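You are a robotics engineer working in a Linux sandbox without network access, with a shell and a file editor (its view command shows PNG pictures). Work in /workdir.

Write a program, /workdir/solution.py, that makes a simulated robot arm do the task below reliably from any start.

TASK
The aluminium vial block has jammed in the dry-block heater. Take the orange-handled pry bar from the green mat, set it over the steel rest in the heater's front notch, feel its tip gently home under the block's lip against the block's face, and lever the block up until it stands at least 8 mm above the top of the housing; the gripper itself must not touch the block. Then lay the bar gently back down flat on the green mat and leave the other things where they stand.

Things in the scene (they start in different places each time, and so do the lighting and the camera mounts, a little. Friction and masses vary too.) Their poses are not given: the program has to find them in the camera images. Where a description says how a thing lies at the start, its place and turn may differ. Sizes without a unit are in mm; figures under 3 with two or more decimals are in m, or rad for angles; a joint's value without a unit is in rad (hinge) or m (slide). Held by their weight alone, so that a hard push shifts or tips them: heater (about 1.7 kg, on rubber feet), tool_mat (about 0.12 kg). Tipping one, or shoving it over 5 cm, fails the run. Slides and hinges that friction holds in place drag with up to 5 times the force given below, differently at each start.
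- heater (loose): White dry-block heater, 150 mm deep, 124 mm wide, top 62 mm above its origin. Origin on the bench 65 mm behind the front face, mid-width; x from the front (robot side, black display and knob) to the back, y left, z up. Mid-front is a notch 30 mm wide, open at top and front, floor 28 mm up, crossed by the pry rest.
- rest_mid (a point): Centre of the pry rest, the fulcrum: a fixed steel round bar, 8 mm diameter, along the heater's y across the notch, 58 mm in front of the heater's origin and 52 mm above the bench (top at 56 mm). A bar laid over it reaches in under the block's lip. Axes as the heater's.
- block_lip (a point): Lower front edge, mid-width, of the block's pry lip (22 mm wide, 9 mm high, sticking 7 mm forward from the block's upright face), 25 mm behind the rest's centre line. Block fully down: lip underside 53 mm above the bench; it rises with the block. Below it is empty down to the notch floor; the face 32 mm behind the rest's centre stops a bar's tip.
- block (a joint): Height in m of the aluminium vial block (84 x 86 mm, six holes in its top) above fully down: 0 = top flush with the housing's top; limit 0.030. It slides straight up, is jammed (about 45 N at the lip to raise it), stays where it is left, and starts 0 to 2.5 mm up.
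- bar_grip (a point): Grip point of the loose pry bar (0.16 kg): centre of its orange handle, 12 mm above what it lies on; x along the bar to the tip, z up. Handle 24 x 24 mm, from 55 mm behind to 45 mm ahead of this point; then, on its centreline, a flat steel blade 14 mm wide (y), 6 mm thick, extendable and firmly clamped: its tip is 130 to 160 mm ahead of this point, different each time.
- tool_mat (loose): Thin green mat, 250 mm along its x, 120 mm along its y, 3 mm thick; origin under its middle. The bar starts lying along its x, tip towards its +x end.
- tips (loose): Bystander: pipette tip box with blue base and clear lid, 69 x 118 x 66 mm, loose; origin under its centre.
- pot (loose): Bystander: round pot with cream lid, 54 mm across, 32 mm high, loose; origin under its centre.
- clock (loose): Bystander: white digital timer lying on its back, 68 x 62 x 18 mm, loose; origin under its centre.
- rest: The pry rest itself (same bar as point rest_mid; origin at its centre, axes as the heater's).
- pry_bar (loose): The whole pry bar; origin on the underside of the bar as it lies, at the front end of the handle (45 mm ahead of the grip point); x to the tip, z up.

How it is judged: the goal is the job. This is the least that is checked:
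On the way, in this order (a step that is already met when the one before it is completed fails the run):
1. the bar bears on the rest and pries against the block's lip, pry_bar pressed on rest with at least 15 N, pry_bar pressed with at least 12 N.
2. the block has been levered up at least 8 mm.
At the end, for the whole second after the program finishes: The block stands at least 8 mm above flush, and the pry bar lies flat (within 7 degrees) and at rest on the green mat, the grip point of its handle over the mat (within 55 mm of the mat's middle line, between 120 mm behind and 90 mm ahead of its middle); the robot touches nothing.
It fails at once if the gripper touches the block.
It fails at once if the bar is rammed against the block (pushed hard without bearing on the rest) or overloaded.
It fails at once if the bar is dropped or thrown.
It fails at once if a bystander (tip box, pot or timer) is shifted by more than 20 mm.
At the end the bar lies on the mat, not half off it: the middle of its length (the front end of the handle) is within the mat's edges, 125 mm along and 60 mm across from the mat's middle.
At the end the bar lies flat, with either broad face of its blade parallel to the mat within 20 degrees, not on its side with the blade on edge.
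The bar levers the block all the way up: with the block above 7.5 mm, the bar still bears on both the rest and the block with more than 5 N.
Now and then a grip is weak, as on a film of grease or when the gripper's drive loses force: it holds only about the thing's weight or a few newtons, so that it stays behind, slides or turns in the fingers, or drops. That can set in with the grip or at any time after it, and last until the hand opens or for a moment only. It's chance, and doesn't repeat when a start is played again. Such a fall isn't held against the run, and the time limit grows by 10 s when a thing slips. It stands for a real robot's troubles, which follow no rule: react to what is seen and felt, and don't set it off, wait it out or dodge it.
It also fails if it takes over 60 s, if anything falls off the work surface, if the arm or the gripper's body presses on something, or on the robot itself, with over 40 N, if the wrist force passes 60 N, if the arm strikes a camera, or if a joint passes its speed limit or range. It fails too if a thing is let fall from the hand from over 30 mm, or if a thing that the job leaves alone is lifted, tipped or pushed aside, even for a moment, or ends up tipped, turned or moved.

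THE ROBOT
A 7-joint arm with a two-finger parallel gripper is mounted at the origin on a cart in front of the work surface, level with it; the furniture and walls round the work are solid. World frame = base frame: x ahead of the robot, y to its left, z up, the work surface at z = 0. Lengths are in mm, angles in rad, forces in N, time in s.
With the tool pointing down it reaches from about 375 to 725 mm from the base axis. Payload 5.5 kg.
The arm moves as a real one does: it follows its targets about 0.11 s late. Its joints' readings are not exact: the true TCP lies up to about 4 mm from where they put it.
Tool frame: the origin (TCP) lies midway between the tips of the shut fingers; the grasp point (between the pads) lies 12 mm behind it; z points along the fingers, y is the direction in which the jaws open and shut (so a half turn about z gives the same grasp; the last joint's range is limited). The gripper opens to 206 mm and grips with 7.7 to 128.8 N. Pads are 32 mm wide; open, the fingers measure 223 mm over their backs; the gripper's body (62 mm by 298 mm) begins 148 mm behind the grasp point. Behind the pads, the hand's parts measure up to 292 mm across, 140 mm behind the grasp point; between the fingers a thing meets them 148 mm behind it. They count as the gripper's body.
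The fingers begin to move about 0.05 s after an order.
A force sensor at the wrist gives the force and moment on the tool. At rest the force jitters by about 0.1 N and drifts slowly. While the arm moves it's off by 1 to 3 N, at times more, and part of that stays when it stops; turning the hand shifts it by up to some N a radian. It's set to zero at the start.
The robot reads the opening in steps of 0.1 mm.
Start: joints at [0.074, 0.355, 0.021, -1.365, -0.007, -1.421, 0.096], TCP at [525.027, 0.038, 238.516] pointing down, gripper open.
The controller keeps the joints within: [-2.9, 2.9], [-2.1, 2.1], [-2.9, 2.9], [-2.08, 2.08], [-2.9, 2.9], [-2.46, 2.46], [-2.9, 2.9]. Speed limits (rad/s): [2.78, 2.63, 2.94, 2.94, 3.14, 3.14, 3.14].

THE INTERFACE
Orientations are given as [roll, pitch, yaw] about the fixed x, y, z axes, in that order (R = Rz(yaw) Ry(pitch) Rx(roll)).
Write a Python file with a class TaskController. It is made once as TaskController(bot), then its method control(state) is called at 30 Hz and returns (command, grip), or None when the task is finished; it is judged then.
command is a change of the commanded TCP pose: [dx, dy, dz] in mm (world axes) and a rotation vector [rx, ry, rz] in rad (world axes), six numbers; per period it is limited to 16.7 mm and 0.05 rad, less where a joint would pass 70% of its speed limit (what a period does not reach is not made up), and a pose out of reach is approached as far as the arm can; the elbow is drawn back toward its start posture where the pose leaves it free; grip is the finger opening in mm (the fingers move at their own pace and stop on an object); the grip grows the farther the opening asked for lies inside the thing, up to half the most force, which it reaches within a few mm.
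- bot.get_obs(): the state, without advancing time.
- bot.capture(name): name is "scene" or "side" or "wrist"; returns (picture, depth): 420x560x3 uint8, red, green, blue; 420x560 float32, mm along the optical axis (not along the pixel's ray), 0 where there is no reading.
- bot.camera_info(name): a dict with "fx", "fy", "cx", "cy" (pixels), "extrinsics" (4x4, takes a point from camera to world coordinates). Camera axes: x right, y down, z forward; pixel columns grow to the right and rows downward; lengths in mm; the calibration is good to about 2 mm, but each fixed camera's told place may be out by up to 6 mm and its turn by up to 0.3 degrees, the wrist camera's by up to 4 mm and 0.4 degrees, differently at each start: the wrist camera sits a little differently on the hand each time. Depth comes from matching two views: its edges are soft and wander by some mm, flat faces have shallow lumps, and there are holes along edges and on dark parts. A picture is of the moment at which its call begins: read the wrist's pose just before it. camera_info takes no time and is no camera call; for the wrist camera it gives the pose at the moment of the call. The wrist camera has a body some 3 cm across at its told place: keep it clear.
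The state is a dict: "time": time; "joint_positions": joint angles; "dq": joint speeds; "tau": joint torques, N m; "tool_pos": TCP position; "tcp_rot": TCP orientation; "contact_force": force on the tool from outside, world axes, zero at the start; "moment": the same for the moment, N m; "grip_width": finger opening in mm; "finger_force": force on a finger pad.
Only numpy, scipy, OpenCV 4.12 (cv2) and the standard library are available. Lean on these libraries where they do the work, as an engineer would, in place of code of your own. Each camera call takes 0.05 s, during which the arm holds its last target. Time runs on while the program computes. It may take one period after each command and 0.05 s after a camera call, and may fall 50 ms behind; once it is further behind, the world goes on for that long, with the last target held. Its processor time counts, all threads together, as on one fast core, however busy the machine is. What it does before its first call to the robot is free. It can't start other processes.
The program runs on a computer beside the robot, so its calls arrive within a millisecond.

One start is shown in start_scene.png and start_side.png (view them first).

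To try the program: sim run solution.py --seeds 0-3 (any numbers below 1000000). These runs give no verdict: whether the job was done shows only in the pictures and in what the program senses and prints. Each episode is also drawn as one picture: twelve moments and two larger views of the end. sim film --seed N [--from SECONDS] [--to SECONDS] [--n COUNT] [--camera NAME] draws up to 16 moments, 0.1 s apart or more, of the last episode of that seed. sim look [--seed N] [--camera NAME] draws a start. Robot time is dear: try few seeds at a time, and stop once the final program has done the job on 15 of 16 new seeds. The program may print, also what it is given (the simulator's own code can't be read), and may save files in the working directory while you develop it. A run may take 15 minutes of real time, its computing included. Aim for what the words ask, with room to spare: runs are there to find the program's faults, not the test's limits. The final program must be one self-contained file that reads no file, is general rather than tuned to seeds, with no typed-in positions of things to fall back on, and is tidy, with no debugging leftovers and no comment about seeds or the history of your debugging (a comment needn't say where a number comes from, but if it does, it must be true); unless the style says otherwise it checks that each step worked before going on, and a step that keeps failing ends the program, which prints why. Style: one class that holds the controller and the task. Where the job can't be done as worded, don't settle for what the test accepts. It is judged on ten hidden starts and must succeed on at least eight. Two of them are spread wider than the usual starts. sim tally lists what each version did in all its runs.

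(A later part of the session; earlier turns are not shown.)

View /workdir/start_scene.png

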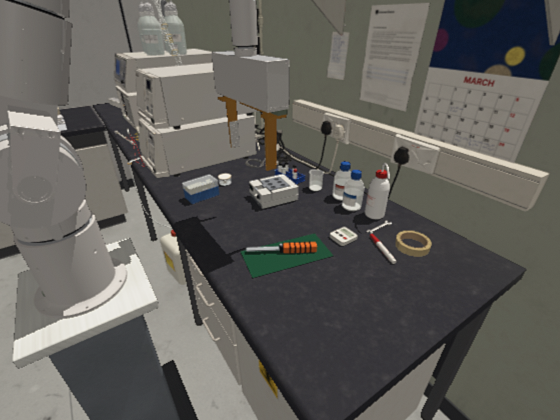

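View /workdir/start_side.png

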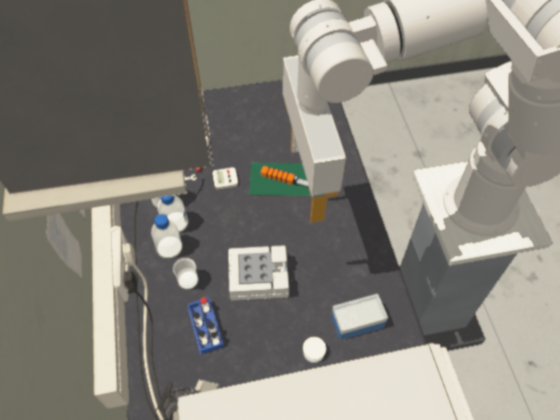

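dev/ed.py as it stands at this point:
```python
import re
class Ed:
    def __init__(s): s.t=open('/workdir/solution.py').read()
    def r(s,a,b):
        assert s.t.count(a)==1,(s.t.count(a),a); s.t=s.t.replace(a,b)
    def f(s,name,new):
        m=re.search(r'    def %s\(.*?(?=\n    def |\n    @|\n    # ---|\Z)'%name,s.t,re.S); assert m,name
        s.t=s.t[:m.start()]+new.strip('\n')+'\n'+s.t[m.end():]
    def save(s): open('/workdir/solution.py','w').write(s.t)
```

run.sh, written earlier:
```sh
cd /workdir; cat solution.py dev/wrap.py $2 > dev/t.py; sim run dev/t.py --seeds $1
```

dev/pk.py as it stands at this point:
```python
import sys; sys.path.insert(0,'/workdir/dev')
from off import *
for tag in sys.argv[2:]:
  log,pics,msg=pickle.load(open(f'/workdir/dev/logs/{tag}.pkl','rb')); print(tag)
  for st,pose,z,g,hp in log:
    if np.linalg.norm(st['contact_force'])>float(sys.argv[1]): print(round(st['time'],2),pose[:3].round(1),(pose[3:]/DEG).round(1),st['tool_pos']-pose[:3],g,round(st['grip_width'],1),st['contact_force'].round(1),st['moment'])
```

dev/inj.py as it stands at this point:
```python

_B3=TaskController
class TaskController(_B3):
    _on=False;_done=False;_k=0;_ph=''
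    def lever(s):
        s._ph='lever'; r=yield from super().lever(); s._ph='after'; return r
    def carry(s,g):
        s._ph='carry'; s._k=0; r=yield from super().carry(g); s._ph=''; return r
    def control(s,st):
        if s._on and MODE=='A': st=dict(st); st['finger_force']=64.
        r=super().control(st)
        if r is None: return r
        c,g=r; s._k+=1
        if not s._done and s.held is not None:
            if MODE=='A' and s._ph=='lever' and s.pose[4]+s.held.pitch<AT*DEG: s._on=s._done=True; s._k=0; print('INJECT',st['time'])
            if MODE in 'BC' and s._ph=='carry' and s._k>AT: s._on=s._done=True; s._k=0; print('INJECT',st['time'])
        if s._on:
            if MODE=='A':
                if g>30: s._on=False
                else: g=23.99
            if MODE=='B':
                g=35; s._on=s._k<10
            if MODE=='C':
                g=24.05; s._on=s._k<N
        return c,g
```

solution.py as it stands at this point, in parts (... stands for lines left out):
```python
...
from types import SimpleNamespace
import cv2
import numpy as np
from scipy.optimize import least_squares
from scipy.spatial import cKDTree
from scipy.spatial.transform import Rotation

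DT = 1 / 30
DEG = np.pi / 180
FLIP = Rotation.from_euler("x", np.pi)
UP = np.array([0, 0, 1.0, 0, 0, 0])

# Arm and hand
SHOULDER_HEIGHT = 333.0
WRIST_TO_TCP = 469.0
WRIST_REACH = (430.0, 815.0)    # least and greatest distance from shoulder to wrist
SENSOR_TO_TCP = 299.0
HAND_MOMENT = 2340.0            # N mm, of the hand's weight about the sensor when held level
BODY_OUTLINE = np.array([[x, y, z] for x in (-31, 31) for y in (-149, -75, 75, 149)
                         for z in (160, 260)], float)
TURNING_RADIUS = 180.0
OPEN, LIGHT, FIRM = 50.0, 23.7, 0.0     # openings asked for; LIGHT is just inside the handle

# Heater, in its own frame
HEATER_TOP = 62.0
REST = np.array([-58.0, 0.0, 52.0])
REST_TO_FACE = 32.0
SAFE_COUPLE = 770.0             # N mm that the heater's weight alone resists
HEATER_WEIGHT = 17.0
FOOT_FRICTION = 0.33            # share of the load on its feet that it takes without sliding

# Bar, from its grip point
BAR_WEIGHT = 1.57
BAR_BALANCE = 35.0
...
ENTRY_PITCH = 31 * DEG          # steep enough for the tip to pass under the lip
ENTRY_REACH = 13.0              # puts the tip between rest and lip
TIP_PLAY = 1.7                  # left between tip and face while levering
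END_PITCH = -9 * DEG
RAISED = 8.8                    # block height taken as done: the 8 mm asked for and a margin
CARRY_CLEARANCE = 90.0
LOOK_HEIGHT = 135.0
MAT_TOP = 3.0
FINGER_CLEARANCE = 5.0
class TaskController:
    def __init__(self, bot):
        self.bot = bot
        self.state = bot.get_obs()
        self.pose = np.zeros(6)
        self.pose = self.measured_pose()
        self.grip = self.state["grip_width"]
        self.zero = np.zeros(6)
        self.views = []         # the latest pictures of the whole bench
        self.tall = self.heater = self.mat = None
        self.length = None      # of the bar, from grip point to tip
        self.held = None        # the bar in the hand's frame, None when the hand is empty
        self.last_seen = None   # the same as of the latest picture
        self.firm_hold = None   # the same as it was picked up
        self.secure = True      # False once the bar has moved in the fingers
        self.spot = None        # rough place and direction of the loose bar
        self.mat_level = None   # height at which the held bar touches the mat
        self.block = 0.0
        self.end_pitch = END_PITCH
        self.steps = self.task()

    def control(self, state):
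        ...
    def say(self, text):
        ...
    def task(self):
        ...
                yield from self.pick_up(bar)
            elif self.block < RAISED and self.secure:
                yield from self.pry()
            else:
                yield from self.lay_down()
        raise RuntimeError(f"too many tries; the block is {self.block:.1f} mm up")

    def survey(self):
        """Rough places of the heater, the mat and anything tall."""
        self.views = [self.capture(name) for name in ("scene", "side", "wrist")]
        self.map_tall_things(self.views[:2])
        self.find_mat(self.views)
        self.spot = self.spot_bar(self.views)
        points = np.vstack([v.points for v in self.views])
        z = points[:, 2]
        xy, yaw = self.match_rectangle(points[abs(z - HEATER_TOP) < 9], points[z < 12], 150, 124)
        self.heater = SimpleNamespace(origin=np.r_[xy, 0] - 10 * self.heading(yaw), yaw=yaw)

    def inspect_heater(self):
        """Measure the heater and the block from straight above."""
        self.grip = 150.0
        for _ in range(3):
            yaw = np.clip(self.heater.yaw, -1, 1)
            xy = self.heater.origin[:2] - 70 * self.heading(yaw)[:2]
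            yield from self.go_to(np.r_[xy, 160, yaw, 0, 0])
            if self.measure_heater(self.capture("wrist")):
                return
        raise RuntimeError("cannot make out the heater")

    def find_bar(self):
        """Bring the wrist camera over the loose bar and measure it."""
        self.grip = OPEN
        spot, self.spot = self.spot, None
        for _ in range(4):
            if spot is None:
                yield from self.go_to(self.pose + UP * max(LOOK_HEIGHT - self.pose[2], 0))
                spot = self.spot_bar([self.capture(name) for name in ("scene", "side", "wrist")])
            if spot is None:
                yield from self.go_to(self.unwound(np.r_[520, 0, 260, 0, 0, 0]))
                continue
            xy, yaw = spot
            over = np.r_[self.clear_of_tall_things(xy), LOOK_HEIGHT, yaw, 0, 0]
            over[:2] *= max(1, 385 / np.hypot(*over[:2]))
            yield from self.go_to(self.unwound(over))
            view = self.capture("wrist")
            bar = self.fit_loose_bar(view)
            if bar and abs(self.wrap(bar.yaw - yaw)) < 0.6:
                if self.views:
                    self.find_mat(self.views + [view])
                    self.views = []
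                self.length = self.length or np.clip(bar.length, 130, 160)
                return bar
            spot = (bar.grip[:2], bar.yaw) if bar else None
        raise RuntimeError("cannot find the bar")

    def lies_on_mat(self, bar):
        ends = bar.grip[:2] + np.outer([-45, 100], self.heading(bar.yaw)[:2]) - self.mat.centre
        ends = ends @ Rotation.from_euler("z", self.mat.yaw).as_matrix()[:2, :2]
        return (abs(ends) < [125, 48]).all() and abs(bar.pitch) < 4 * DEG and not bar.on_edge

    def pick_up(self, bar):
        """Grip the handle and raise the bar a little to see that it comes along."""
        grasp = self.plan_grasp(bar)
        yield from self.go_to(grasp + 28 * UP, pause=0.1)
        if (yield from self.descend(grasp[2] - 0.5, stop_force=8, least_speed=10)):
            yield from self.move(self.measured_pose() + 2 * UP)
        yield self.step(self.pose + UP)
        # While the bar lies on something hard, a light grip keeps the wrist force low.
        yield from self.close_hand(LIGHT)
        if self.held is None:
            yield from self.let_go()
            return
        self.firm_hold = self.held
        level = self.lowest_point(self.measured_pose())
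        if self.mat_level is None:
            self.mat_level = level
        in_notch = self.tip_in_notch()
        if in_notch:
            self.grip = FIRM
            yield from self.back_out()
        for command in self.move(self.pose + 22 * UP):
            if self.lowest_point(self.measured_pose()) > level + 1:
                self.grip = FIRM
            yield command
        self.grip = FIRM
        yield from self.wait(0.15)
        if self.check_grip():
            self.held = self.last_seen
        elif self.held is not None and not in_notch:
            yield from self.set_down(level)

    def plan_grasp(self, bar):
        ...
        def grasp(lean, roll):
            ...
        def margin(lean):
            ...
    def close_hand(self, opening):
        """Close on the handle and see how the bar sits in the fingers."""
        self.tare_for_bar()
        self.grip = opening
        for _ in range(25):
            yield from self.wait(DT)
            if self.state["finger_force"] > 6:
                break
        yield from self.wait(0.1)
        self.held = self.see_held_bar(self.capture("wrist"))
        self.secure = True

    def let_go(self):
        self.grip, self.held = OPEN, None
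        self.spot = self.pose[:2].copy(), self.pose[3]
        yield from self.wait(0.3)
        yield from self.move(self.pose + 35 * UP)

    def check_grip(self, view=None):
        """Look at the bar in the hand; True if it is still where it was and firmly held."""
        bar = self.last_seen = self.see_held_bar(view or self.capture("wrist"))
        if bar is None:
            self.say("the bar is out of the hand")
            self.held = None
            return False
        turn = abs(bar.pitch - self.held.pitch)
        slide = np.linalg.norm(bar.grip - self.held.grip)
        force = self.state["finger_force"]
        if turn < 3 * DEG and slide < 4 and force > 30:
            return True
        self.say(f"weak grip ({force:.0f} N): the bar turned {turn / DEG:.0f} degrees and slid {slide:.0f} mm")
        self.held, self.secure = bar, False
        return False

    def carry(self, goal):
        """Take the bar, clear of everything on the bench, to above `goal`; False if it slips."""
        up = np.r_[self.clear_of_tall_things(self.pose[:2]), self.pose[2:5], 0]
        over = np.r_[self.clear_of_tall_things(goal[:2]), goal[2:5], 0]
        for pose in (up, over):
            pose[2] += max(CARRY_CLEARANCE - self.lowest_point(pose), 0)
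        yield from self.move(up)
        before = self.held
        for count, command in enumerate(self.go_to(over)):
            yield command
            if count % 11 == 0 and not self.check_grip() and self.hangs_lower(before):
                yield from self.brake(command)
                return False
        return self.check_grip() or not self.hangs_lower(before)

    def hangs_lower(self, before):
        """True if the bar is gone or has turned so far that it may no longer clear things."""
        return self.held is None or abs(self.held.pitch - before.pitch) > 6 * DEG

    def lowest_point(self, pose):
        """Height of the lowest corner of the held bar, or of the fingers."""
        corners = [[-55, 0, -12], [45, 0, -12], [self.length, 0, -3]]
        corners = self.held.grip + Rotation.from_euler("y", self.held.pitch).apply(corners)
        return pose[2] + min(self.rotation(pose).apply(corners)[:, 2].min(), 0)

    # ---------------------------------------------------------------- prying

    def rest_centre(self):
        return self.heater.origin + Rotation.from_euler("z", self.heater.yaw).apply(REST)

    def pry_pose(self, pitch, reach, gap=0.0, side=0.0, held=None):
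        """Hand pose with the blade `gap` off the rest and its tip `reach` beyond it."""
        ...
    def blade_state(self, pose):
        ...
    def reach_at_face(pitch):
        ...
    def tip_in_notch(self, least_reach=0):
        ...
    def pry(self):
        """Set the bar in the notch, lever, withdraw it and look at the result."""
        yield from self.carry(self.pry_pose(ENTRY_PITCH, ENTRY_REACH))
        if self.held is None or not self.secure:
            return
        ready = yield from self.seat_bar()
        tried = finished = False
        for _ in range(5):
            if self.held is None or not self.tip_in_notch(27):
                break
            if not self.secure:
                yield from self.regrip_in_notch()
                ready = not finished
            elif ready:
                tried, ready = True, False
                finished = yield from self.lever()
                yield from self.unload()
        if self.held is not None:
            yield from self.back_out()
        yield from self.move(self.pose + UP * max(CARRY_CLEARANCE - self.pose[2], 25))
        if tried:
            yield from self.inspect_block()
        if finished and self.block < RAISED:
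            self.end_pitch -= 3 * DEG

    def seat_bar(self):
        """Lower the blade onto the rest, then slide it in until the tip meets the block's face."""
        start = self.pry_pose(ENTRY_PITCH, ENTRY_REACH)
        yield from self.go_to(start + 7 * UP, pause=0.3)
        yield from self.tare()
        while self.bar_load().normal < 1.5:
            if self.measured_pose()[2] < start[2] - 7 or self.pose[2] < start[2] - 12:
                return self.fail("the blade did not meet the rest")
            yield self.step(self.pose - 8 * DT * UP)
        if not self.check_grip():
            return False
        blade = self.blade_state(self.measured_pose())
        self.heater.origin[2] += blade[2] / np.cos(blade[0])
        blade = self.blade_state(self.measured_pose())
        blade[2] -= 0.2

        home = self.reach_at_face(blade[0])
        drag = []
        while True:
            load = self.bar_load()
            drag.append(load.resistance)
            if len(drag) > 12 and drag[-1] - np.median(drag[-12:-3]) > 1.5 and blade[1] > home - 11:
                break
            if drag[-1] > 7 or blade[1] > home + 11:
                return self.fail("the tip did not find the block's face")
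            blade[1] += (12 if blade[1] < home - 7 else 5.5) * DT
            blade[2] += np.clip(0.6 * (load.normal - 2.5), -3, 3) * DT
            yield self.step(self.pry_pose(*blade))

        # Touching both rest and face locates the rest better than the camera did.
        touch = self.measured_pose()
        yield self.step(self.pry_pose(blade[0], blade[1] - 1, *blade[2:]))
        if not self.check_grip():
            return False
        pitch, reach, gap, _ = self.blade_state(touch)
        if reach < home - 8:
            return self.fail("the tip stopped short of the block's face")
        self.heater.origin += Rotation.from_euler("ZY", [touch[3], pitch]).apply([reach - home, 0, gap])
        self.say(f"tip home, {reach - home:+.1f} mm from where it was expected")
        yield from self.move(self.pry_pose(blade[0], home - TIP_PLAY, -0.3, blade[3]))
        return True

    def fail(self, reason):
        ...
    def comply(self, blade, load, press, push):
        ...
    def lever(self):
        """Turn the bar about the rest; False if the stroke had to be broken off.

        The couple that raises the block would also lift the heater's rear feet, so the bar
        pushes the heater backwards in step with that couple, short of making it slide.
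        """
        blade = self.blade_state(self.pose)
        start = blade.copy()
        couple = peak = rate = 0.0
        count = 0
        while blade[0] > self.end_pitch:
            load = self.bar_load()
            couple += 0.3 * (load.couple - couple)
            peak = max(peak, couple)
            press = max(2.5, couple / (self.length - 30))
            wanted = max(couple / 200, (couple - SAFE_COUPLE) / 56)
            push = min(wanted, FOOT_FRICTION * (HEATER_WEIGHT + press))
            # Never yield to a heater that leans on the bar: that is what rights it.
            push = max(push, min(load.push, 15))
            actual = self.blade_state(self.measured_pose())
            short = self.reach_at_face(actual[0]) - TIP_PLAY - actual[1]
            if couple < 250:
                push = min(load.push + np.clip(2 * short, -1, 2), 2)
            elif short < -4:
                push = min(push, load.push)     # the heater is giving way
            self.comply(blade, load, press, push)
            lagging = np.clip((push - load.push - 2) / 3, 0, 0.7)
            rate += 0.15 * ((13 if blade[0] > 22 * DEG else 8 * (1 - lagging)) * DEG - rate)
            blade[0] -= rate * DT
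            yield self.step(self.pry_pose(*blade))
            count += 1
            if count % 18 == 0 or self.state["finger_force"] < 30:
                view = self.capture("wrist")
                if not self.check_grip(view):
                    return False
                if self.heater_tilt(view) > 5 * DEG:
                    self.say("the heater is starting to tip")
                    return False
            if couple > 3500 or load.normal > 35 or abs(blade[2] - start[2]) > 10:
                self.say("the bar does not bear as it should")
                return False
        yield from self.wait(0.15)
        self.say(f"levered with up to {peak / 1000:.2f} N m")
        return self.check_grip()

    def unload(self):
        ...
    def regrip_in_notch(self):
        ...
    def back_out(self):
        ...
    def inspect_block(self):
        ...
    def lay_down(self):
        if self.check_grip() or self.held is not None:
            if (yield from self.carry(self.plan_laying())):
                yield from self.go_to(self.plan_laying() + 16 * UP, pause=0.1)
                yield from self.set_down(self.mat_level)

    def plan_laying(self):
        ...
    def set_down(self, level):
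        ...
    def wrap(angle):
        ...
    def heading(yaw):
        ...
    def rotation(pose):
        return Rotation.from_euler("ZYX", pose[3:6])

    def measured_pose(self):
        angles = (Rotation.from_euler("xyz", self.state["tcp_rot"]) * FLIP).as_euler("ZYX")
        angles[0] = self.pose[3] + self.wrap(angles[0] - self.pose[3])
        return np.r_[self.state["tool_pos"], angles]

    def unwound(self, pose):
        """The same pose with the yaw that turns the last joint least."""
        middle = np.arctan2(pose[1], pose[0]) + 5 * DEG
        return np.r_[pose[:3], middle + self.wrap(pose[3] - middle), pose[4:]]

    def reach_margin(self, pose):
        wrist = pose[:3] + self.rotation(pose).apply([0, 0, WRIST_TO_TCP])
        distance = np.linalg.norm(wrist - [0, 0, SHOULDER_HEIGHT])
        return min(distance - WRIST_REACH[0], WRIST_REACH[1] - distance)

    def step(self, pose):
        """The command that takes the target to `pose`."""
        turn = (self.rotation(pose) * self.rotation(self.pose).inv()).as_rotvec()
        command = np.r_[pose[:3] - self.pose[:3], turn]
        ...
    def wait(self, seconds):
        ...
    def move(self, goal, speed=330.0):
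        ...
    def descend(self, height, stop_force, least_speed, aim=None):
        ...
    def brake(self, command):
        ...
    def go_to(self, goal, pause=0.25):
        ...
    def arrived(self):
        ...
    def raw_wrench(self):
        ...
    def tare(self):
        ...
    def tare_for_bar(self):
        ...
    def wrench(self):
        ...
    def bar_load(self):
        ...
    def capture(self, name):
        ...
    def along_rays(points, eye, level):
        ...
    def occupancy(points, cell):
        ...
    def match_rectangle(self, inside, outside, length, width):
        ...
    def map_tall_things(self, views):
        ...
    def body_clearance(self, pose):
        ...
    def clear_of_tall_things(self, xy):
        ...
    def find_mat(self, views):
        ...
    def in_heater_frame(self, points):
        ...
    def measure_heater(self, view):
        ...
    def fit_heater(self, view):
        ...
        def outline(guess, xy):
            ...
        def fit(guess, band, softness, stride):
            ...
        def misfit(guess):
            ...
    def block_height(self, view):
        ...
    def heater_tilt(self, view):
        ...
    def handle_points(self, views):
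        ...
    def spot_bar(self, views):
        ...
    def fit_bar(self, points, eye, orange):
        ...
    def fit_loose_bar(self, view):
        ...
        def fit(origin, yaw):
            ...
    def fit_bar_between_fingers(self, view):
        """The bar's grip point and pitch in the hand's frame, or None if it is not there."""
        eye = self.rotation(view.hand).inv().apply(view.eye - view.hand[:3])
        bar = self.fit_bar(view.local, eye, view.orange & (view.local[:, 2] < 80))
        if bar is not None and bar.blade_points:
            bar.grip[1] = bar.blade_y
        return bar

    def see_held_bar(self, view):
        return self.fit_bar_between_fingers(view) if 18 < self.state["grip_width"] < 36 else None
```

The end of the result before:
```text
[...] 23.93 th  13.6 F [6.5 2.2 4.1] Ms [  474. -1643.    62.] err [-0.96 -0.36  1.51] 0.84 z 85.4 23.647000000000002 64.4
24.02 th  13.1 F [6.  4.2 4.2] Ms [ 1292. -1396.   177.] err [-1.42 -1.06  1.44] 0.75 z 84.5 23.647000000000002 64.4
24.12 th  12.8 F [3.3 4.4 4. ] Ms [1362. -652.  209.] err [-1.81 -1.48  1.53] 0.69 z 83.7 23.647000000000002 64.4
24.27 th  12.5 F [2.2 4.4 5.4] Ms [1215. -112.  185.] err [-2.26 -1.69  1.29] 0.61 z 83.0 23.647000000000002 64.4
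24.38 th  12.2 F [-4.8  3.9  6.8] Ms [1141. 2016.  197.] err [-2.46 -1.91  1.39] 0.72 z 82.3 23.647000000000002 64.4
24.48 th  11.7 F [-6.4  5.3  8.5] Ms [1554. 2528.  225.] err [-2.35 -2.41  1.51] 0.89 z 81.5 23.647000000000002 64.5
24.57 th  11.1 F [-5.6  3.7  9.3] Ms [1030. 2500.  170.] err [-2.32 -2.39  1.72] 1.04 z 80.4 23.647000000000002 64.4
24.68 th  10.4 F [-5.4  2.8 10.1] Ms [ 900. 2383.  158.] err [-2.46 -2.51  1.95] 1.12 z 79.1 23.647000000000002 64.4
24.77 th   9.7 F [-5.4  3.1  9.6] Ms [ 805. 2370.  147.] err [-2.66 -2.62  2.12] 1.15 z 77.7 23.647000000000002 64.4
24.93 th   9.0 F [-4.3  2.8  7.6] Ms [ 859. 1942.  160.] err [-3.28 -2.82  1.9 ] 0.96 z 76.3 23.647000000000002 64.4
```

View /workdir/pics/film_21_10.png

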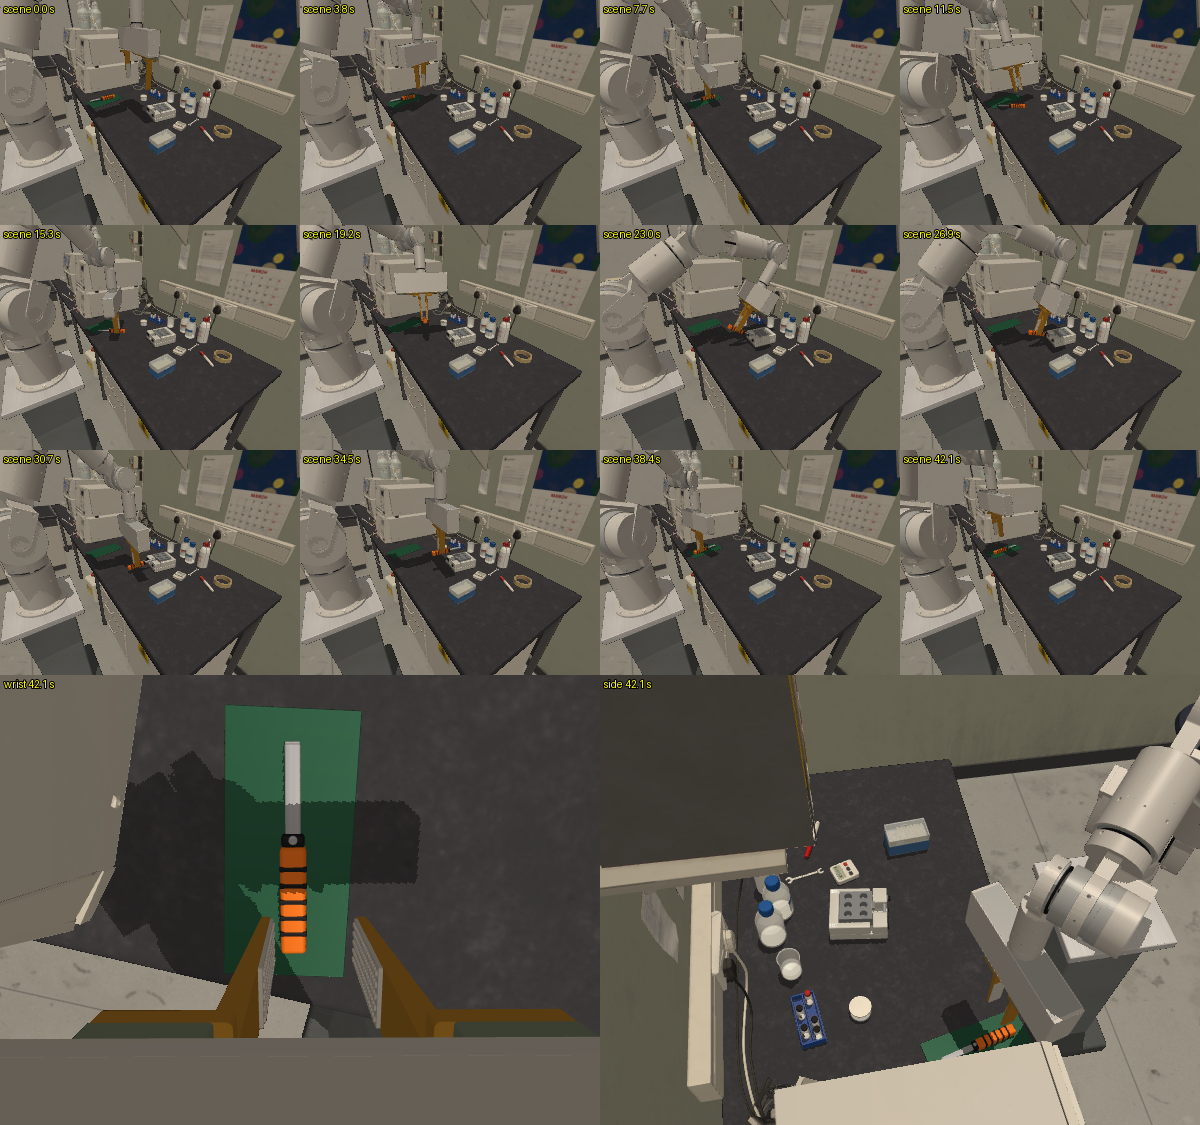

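```bash
cd /workdir; python3 - <<'E'
import sys; sys.path.insert(0,'/workdir/dev')
from ed import Ed
e=Ed()
e.f('see_held_bar','''
    def see_held_bar(self, view):
        """The same, but only if the fingers are shut on its handle."""
        if not 18 < self.state["grip_width"] < 36:
            return None
        bar = self.fit_bar_between_fingers(view)
        return bar if bar is not None and np.linalg.norm(bar.grip) < 65 else None
''')
e.save()
s=open('dev/inj.py').read()
s=s.replace("g=24.05; s._on=s._k<N","if g>30 or s._k>N: s._on=False\n                else: g=G")
open('dev/inj.py','w').write(s)
E
(cat dev/tilt.py dev/inj.py; echo "MODE='C';AT=50;N=9999;G=23.99") > dev/iC.py;  bash dev/run.sh 11 dev/iC.py
```

```text
seed 11: ran (39.49 s, 0.34 s of it while the program computed)
  peaks (forces smoothed over 0.04 s; joint_speed as a share of its limit): {'wrist_N': 11.12, 'joint_speed': 0.35}
  printed:
      1.8 s  heater at (615.6, 47.5), turned -30.1 degrees; block 0.3 mm up
      4.0 s  gripping the bar; reach to spare 25 mm
      9.2 s  weak grip (64 N): the bar turned 3 degrees and slid 2 mm
    INJECT 9.3083
      9.6 s  weak grip (0 N): the bar turned 12 degrees and slid 59 mm
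      9.9 s  the bar is out of the hand
     11.8 s  gripping the bar; reach to spare 25 mm
     22.3 s  tip home, +0.0 mm from where it was expected
     27.9 s  levered with up to 1.14 N m
          tilts [-0.7 -1.3 -0.6 -1.1 -0.9 -0.6 -0.3  0.1]
     31.4 s  heater at (614.9, 46.8), turned -30.3 degrees; block 11.1 mm up
          release ff 10.7 fz [-1.06 -1.17 -0.96 -1.29  1.27] v 6.7 h 0.6
     38.1 s  done: block 11.1 mm up, bar flat on the mat
    log 22354_985
seed 11 drawn, picture: /workdir/pics/film_22_11.png
1 run
```

```bash
cd /workdir; (cat dev/tilt.py dev/inj.py; echo "MODE='C';AT=30;N=9999;G=23.935") > dev/iC.py;  bash dev/run.sh 12 dev/iC.py; bash dev/run.sh 20-27 dev/tilt.py | grep -v "drawn"
```

```text
seed 12: ran (43.76 s, 0.33 s of it while the program computed)
  peaks (forces smoothed over 0.04 s; joint_speed as a share of its limit): {'wrist_N': 21.36, 'joint_speed': 0.33}
  printed:
      1.8 s  heater at (544.5, -71.3), turned 3.8 degrees; block 0.3 mm up
      3.3 s  gripping the bar; reach to spare 25 mm
    INJECT 7.825
      8.1 s  weak grip (2 N): the bar turned 0 degrees and slid 0 mm
      8.5 s  weak grip (2 N): the bar turned 0 degrees and slid 0 mm
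      8.9 s  weak grip (2 N): the bar turned 0 degrees and slid 0 mm
      9.3 s  weak grip (2 N): the bar turned 0 degrees and slid 0 mm
      9.7 s  weak grip (2 N): the bar turned 0 degrees and slid 0 mm
      9.7 s  weak grip (2 N): the bar turned 0 degrees and slid 0 mm
      9.8 s  weak grip (2 N): the bar turned 0 degrees and slid 0 mm
     10.2 s  weak grip (2 N): the bar turned 0 degrees and slid 0 mm
     10.6 s  weak grip (2 N): the bar turned 0 degrees and slid 0 mm
     11.0 s  weak grip (2 N): the bar turned 0 degrees and slid 0 mm
     11.4 s  weak grip (2 N): the bar turned 0 degrees and slid 0 mm
          release ff 3.1 fz [-1.42 -1.73 -1.48 -1.42  4.51] v 6.0 h 0.1
     15.7 s  gripping the bar; reach to spare 25 mm
     26.7 s  tip home, +3.1 mm from where it was expected
     32.6 s  levered with up to 1.44 N m
          tilts [-0.5 -0.2 -0.  -0.4 -0.3  0.   0.   0. ]
     36.3 s  heater at (544.8, -72.0), turned 4.1 degrees; block 11.7 mm up
          release ff 10.0 fz [-1.17 -1.29 -0.39  0.66 16.54] v 5.2 h 0.1
     42.4 s  done: block 11.7 mm up, bar flat on the mat
    log 22395_24
seed 12 drawn, picture: /workdir/pics/film_23_12.png
1 run
seed 20: ran (34.9 s, 0.35 s of it while the program computed)
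  peaks (forces smoothed over 0.04 s; joint_speed as a share of its limit): {'wrist_N': 16.27, 'joint_speed': 0.43}
  printed:
      1.8 s  heater at (574.2, 7.7), turned -11.9 degrees; block 0.2 mm up
      4.7 s  gripping the bar; reach to spare 25 mm
     17.4 s  tip home, +3.8 mm from where it was expected
     23.1 s  levered with up to 1.44 N m
          tilts [-1.2 -2.3 -2.  -1.9 -1.1 -2.1 -1.8 -1.3]
     26.6 s  heater at (574.2, 6.9), turned -11.6 degrees; block 11.6 mm up
          release ff 10.7 fz [-1.54 -1.76 -1.69 -1.05  1.25] v 6.0 h -0.1
     33.5 s  done: block 11.6 mm up, bar flat on the mat
    log 22429_50
seed 21: ran (35.74 s, 0.38 s of it while the program computed)
  peaks (forces smoothed over 0.04 s; joint_speed as a share of its limit): {'wrist_N': 16.45, 'joint_speed': 0.48}
  printed:
      1.8 s  heater at (629.1, -55.0), turned -2.7 degrees; block 2.2 mm up
      5.0 s  gripping the bar; reach to spare 25 mm
     18.1 s  tip home, +2.4 mm from where it was expected
     24.0 s  levered with up to 1.49 N m
          tilts [-1.6 -1.4 -1.5 -1.5 -1.7 -1.5 -1.1 -0.7]
     27.8 s  heater at (631.3, -55.4), turned -2.1 degrees; block 11.8 mm up
          release ff 10.7 fz [ 0.25  1.08  0.99  1.09 16.04] v 5.0 h 0.7
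     34.3 s  done: block 11.8 mm up, bar flat on the mat
    log 22429_49
seed 22: ran (34.44 s, 0.39 s of it while the program computed)
  peaks (forces smoothed over 0.04 s; joint_speed as a share of its limit): {'wrist_N': 15.91, 'joint_speed': 0.42}
  printed:
      1.8 s  heater at (703.0, 96.5), turned 17.9 degrees; block 0.5 mm up
      4.8 s  gripping the bar; reach to spare 16 mm
     17.4 s  tip home, +0.1 mm from where it was expected
     22.9 s  levered with up to 1.40 N m
          tilts [-0.7 -0.3 -0.4 -0.6 -0.6 -0.6 -0.6]
     26.6 s  heater at (702.8, 96.3), turned 18.0 degrees; block 11.3 mm up
          release ff 20.2 fz [-1.32 -1.51 -1.24  0.27  5.46] v 5.3 h 0.4
     33.0 s  done: block 11.3 mm up, bar flat on the mat
    log 22438_52
seed 23: ran (36.08 s, 0.41 s of it while the program computed)
  peaks (forces smoothed over 0.04 s; joint_speed as a share of its limit): {'wrist_N': 15.98, 'joint_speed': 0.46}
  printed:
      1.8 s  heater at (626.8, -77.3), turned -21.7 degrees; block 1.9 mm up
      5.2 s  gripping the bar; reach to spare 25 mm
     18.4 s  tip home, +4.5 mm from where it was expected
     24.5 s  levered with up to 1.80 N m
          tilts [-1.  -1.1 -1.1 -0.9 -0.9  0.   0.   0. ]
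     28.3 s  heater at (627.2, -78.5), turned -21.6 degrees; block 12.0 mm up
          release ff 10.6 fz [-2.   -2.18 -1.98 -0.46  0.89] v 4.1 h 1.0
     34.7 s  done: block 12.0 mm up, bar flat on the mat
    log 22432_53
seed 24: ran (34.7 s, 0.33 s of it while the program computed)
  peaks (forces smoothed over 0.04 s; joint_speed as a share of its limit): {'wrist_N': 14.52, 'joint_speed': 0.43}
  printed:
      1.8 s  heater at (644.6, -58.0), turned -26.4 degrees; block 2.0 mm up
      4.8 s  gripping the bar; reach to spare 25 mm
     17.1 s  tip home, -0.8 mm from where it was expected
     23.1 s  levered with up to 1.37 N m
          tilts [-0.2 -0.4 -0.5 -0.4 -0.3 -0.5 -0.3 -0.5]
     26.5 s  heater at (643.9, -58.4), turned -26.4 degrees; block 11.4 mm up
          release ff 11.0 fz [-1.91 -1.78 -1.58  0.28  1.7 ] v 5.3 h -0.8
     33.4 s  done: block 11.4 mm up, bar flat on the mat
    log 22465_81
seed 25: ran (31.29 s, 0.31 s of it while the program computed)
  peaks (forces smoothed over 0.04 s; joint_speed as a share of its limit): {'wrist_N': 18.42, 'joint_speed': 0.42}
  printed:
      1.8 s  heater at (692.9, 52.0), turned 0.3 degrees; block 0.9 mm up
      3.6 s  gripping the bar; reach to spare 16 mm
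     14.3 s  tip home, +0.3 mm from where it was expected
     20.1 s  levered with up to 1.37 N m
          tilts [-0.2 -0.5 -1.  -0.6 -0.4 -0.6 -0.1  0. ]
     23.6 s  heater at (695.0, 52.3), turned 0.8 degrees; block 11.9 mm up
          release ff 10.9 fz [-1.79 -1.52 -1.55  0.19  1.11] v 4.9 h 0.7
     29.9 s  done: block 11.9 mm up, bar flat on the mat
    log 22462_84
seed 26: ran (34.41 s, 0.34 s of it while the program computed)
  peaks (forces smoothed over 0.04 s; joint_speed as a share of its limit): {'wrist_N': 14.58, 'joint_speed': 0.52}
  printed:
      1.8 s  heater at (609.1, -24.3), turned 10.1 degrees; block 0.6 mm up
      5.0 s  gripping the bar; reach to spare 25 mm
     17.6 s  tip home, +3.4 mm from where it was expected
     23.4 s  levered with up to 1.34 N m
          tilts [-0.9 -1.3 -1.6 -1.6 -1.2 -1.  -1.  -0.8]
     26.9 s  heater at (611.8, -24.6), turned 10.1 degrees; block 11.8 mm up
          release ff 10.9 fz [0.34 1.11 1.25 1.46 2.97] v 6.0 h -0.4
     33.1 s  done: block 11.8 mm up, bar flat on the mat
    log 22470_97
seed 27: ran (33.02 s, 0.34 s of it while the program computed)
  peaks (forces smoothed over 0.04 s; joint_speed as a share of its limit): {'wrist_N': 23.91, 'joint_speed': 0.25}
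  printed:
      1.8 s  heater at (653.7, 92.8), turned -4.5 degrees; block 1.1 mm up
      4.0 s  gripping the bar; reach to spare 25 mm
     15.4 s  tip home, +0.0 mm from where it was expected
     21.4 s  levered with up to 1.53 N m
          tilts [-0.7 -0.1 -1.3 -1.3 -1.5 -1.  -0.9 -0.7]
     24.8 s  heater at (653.8, 92.8), turned -4.5 degrees; block 11.7 mm up
          release ff 10.9 fz [-1.61 -1.55 -0.99 -0.85  1.49] v 5.1 h 0.3
     31.7 s  done: block 11.7 mm up, bar flat on the mat
    log 22468_105
8 run
```

```bash
cd /workdir; python3 dev/pk.py 17 22468_105; python3 - <<'E'
import sys; sys.path.insert(0,'/workdir/dev')
from ed import Ed
e=Ed()
e.r("        self.views = []         # the latest pictures of the whole bench\n","        self.overviews = []     # from the fixed cameras\n")
e.r("        self.end_pitch = END_PITCH\n","        self.end_pitch = END_PITCH\n        self.extra_push = 0.0\n")
e.f('survey','''
    def survey(self):
        """Rough places of the heater, the bar and anything tall."""
        views = [self.capture(name) for name in CAMERAS]
        self.overviews = views[:2]
        self.map_tall_things(self.overviews)
        self.spot = self.spot_bar(views)
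        points = np.vstack([v.points for v in views])
        z = points[:, 2]
        xy, yaw = self.match_rectangle(points[abs(z - HEATER_TOP) < 9], points[z < 12], 150, 124)
        self.heater = SimpleNamespace(origin=np.r_[xy, 0] - 10 * self.heading(yaw), yaw=yaw)
''')
e.r("UP = np.array([0, 0, 1.0, 0, 0, 0])\n","UP = np.array([0, 0, 1.0, 0, 0, 0])\nCAMERAS = (\"scene\", \"side\", \"wrist\")\n")
e.r("        self.steps = self.task()","        self.lookout = self.pose.copy()\n        self.steps = self.task()")
e.f('find_bar','''
    def find_bar(self):
        """Bring the wrist camera over the loose bar and measure it and the mat."""
        self.grip = OPEN
        spot, self.spot = self.spot, None
        for attempt in range(4):
            if spot is None:
                yield from self.go_to(self.pose + UP * max(LOOK_HEIGHT - self.pose[2], 0))
                if attempt:
                    yield from self.go_to(self.lookout)
                spot = self.spot_bar([self.capture(name) for name in CAMERAS])
            if spot is None:
                continue
            xy, yaw = spot
            over = np.r_[self.clear_of_tall_things(xy), LOOK_HEIGHT, yaw, 0, 0]
            over[:2] *= max(1, LEAST_RADIUS / np.hypot(*over[:2]))
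            over = self.unwound(over)
            if np.hypot(*(over - self.pose)[:2]) > 10:
                yield from self.move(self.pose + UP * max(CARRY_CLEARANCE - self.pose[2], 0))
            yield from self.go_to(over)
            view = self.capture("wrist")
            bar = self.fit_loose_bar(view)
            if bar and abs(self.wrap(bar.yaw - yaw)) < 0.6 and np.hypot(*(bar.grip[:2] - xy)) < 25:
                if bar.on_edge:
                    raise RuntimeError("the bar lies on its side, and the hand cannot roll it over")
                self.find_mat(self.overviews + [view])
                self.length = self.length or np.clip(bar.length, 130, 160)
                return bar
            spot = (bar.grip[:2], bar.yaw) if bar else None
        raise RuntimeError("cannot find the bar")
''')
e.r(" and not bar.on_edge","")
e.r("TURNING_RADIUS = 180.0\n","LEAST_RADIUS = 385.0            # from the base axis, with the hand pointing down\nTURNING_RADIUS = 180.0          # swept by the gripper's body and the held bar\n")
e.r("""        self.say(f"weak grip ({force:.0f} N): the bar turned {turn / DEG:.0f} degrees and slid {slide:.0f} mm")
""","""        if self.secure:
            self.say(f"weak grip ({force:.0f} N): the bar turned {turn / DEG:.0f} degrees and slid {slide:.0f} mm")
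""")
e.f('carry','''
    def carry(self, goal):
        """Take the bar, clear of everything on the bench, to above `goal`.

        Stops and returns False if the grip turns weak or the bar sinks on the way.
        """
        up = np.r_[self.clear_of_tall_things(self.pose[:2]), self.pose[2:5], 0]
        over = np.r_[self.clear_of_tall_things(goal[:2]), goal[2:5], 0]
        for pose in (up, over):
            pose[2] += max(CARRY_CLEARANCE - self.lowest_point(pose), 0)
        was_secure, height = self.secure, self.lowest_point(up)

        def trouble():
            return not self.check_grip() and (
                was_secure or self.held is None or abs(self.lowest_point(up) - height) > 12)

        yield from self.move(up)
        for count, command in enumerate(self.go_to(over)):
            yield command
            if count % 11 == 0 and trouble():
                yield from self.brake(command)
                return False
        return not trouble()
''')
a=e.t.index("    def hangs_lower"); b=e.t.index("    def lowest_point"); e.t=e.t[:a]+e.t[b:]
e.r("""        yield from self.carry(self.pry_pose(ENTRY_PITCH, ENTRY_REACH))
        if self.held is None or not self.secure:
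            return
""","""        if not (yield from self.carry(self.pry_pose(ENTRY_PITCH, ENTRY_REACH))):
            return
""")
e.f('lowest_point','''
    def lowest_point(self, pose):
        """Height of the lowest corner of the held bar or, with a margin, of the fingers."""
        corners = [[-55, 0, -12], [45, 0, -12], [self.length, 0, -3]]
        corners = self.held.grip + Rotation.from_euler("y", self.held.pitch).apply(corners)
        corners = np.vstack([corners, [16, 0, -3], [-16, 0, -3]])
        return pose[2] + self.rotation(pose).apply(corners)[:, 2].min()
''')
e.f('unwound','''
    def unwound(self, pose):
        """The same pose with a yaw within the last joint's range, near the present one if it can be."""
        middle = np.arctan2(pose[1], pose[0]) + 5 * DEG
        yaw = self.pose[3] + self.wrap(pose[3] - self.pose[3])
        if abs(yaw - middle) > 183 * DEG:
            yaw = middle + self.wrap(yaw - middle)
        return np.r_[pose[:3], yaw, pose[4:]]
''')
e.r("""        while self.bar_load().normal < 1.5:
            if self.measured_pose()""","""        felt = 0
        while felt < 2:
            felt = felt + 1 if self.bar_load().normal > 1.3 else 0
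            if self.measured_pose()""")
e.r("""        if reach < home - 8:
            return self.fail("the tip stopped short of the block's face")""","""        if reach < home - 8 or load.normal < 0.5:
            return self.fail("the tip was stopped before it was home")""")
e.r("""            press = max(2.5, couple / (self.length - 30))
            wanted = max(couple / 200, (couple - SAFE_COUPLE) / 56)
            push = min(wanted, FOOT_FRICTION * (HEATER_WEIGHT + press))
""","""            extra = self.extra_push * np.clip(couple / SAFE_COUPLE, 0, 1)
            press = max(2.5, couple / (self.length - 30)) + extra
            wanted = max(couple / 200, (couple - SAFE_COUPLE) / REST_TOP)
            push = min(wanted, FOOT_FRICTION * (HEATER_WEIGHT + press)) + extra
""")
e.r("REST_TO_FACE = 32.0\n","REST_TOP = 56.0\nREST_TO_FACE = 32.0\n")
e.r("""                if self.heater_tilt(view) > 5 * DEG:
""","""                tilt = self.heater_tilt(view)
                if tilt > 1.5 * DEG:
                    self.extra_push = min(self.extra_push + 2, 6)
                if tilt > 5 * DEG:
""")
e.r("""        if self.check_grip() or self.held is not None:
            if (yield from self.carry(self.plan_laying())):
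                yield from self.go_to(self.plan_laying() + 16 * UP, pause=0.1)
                yield from self.set_down(self.mat_level)""","""        \"\"\"Take the bar to the mat and leave it there.\"\"\"
        self.check_grip()
        if self.held is not None and (yield from self.carry(self.plan_laying())):
            yield from self.go_to(self.plan_laying() + 16 * UP, pause=0.1)
            self.check_grip()
            if self.held is not None:
                yield from self.set_down(self.mat_level)""")
e.r("self.spot = self.pose[:2].copy(), self.pose[3]","self.spot = self.pose[:2].copy(), self.pose[3]")
e.save()
E
for s in $(seq 30 65); do sim look --seed $s --camera side; done | sed 's/picture: //' > dev/looks.txt; python3 -c "
import cv2,numpy as np
I=[cv2.imread(f.strip())[90:400,130:450].copy() for f in open('dev/looks.txt')]
for k,i in enumerate(I): cv2.putText(i,str(30+k),(5,25),0,.8,(0,255,255),2)
cv2.imwrite('m.png',np.vstack([np.hstack(I[k:k+6]) for k in range(0,36,6)]))"
```

View /workdir/m.png

```text
22468_105
6.76 [ 494.4 -336.6    9.7] [-18.1   4.2   0. ] [ 0.73 -0.13 -0.25] 23.7 24.0 [-0.8  2.9 16.7] [ 1.    0.28 -0.07]
6.79 [ 494.4 -336.6    9.7] [-18.1   4.2   0. ] [ 0.75 -0.15 -0.26] 23.7 24.0 [-2.9  4.5 21.9] [ 1.48  1.04 -0.07]
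6.83 [ 494.4 -336.6    9.7] [-18.1   4.2   0. ] [ 0.79 -0.2  -0.27] 23.7 24.0 [-3.   5.  22.6] [ 1.58  0.97 -0.05]
6.91 [ 494.4 -336.6    9.7] [-18.1   4.2   0. ] [ 0.84 -0.29 -0.38] 23.7 24.0 [-3.9  5.4 23.3] [ 1.69  1.25 -0.07]
6.94 [ 494.4 -336.6   10. ] [-18.1   4.2   0. ] [ 0.87 -0.3  -0.72] 23.7 24.0 [-3.4  4.6 23.5] [ 1.49  1.16 -0.04]
6.97 [ 494.4 -336.6   10.8] [-18.1   4.2   0. ] [ 0.89 -0.34 -1.51] 23.7 24.0 [-3.2  4.9 22.7] [ 1.66  1.01 -0.03]
7.01 [ 494.4 -336.6   12.2] [-18.1   4.2   0. ] [ 0.9  -0.35 -2.91] 23.7 24.0 [-3.6  4.6 23.5] [ 1.55  1.19 -0.02]
7.04 [ 494.4 -336.6   14.2] [-18.1   4.2   0. ] [ 0.93 -0.4  -4.9 ] 23.7 24.0 [-3.3  4.6 22.2] [ 1.51  1.04 -0.03]
18.64 [481.8 106.8  69.4] [-4.5 12.4  0. ] [-1.5   0.18  2.02] 0.0 23.8 [-11.1  -0.2  13.4] [ 0.03  3.44 -0.13]
18.68 [481.7 106.8  68.9] [-4.5 12.1  0. ] [-1.5   0.18  2.  ] 0.0 23.8 [-11.    0.1  13.1] [ 0.05  3.4  -0.13]
18.71 [481.6 106.8  68.5] [-4.5 11.9  0. ] [-1.5   0.18  2.  ] 0.0 23.8 [-11.5   0.2  12.8] [ 0.04  3.36 -0.14]
19.19 [481.  106.7  62.1] [-4.5  8.7  0. ] [-1.61  0.16  2.1 ] 0.0 23.8 [-12.9  -0.7  11.2] [-0.33  3.94 -0.29]
19.23 [480.9 106.7  61.6] [-4.5  8.4  0. ] [-1.62  0.14  2.01] 0.0 23.8 [-12.8  -0.5  11.3] [-0.16  3.79 -0.25]
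```

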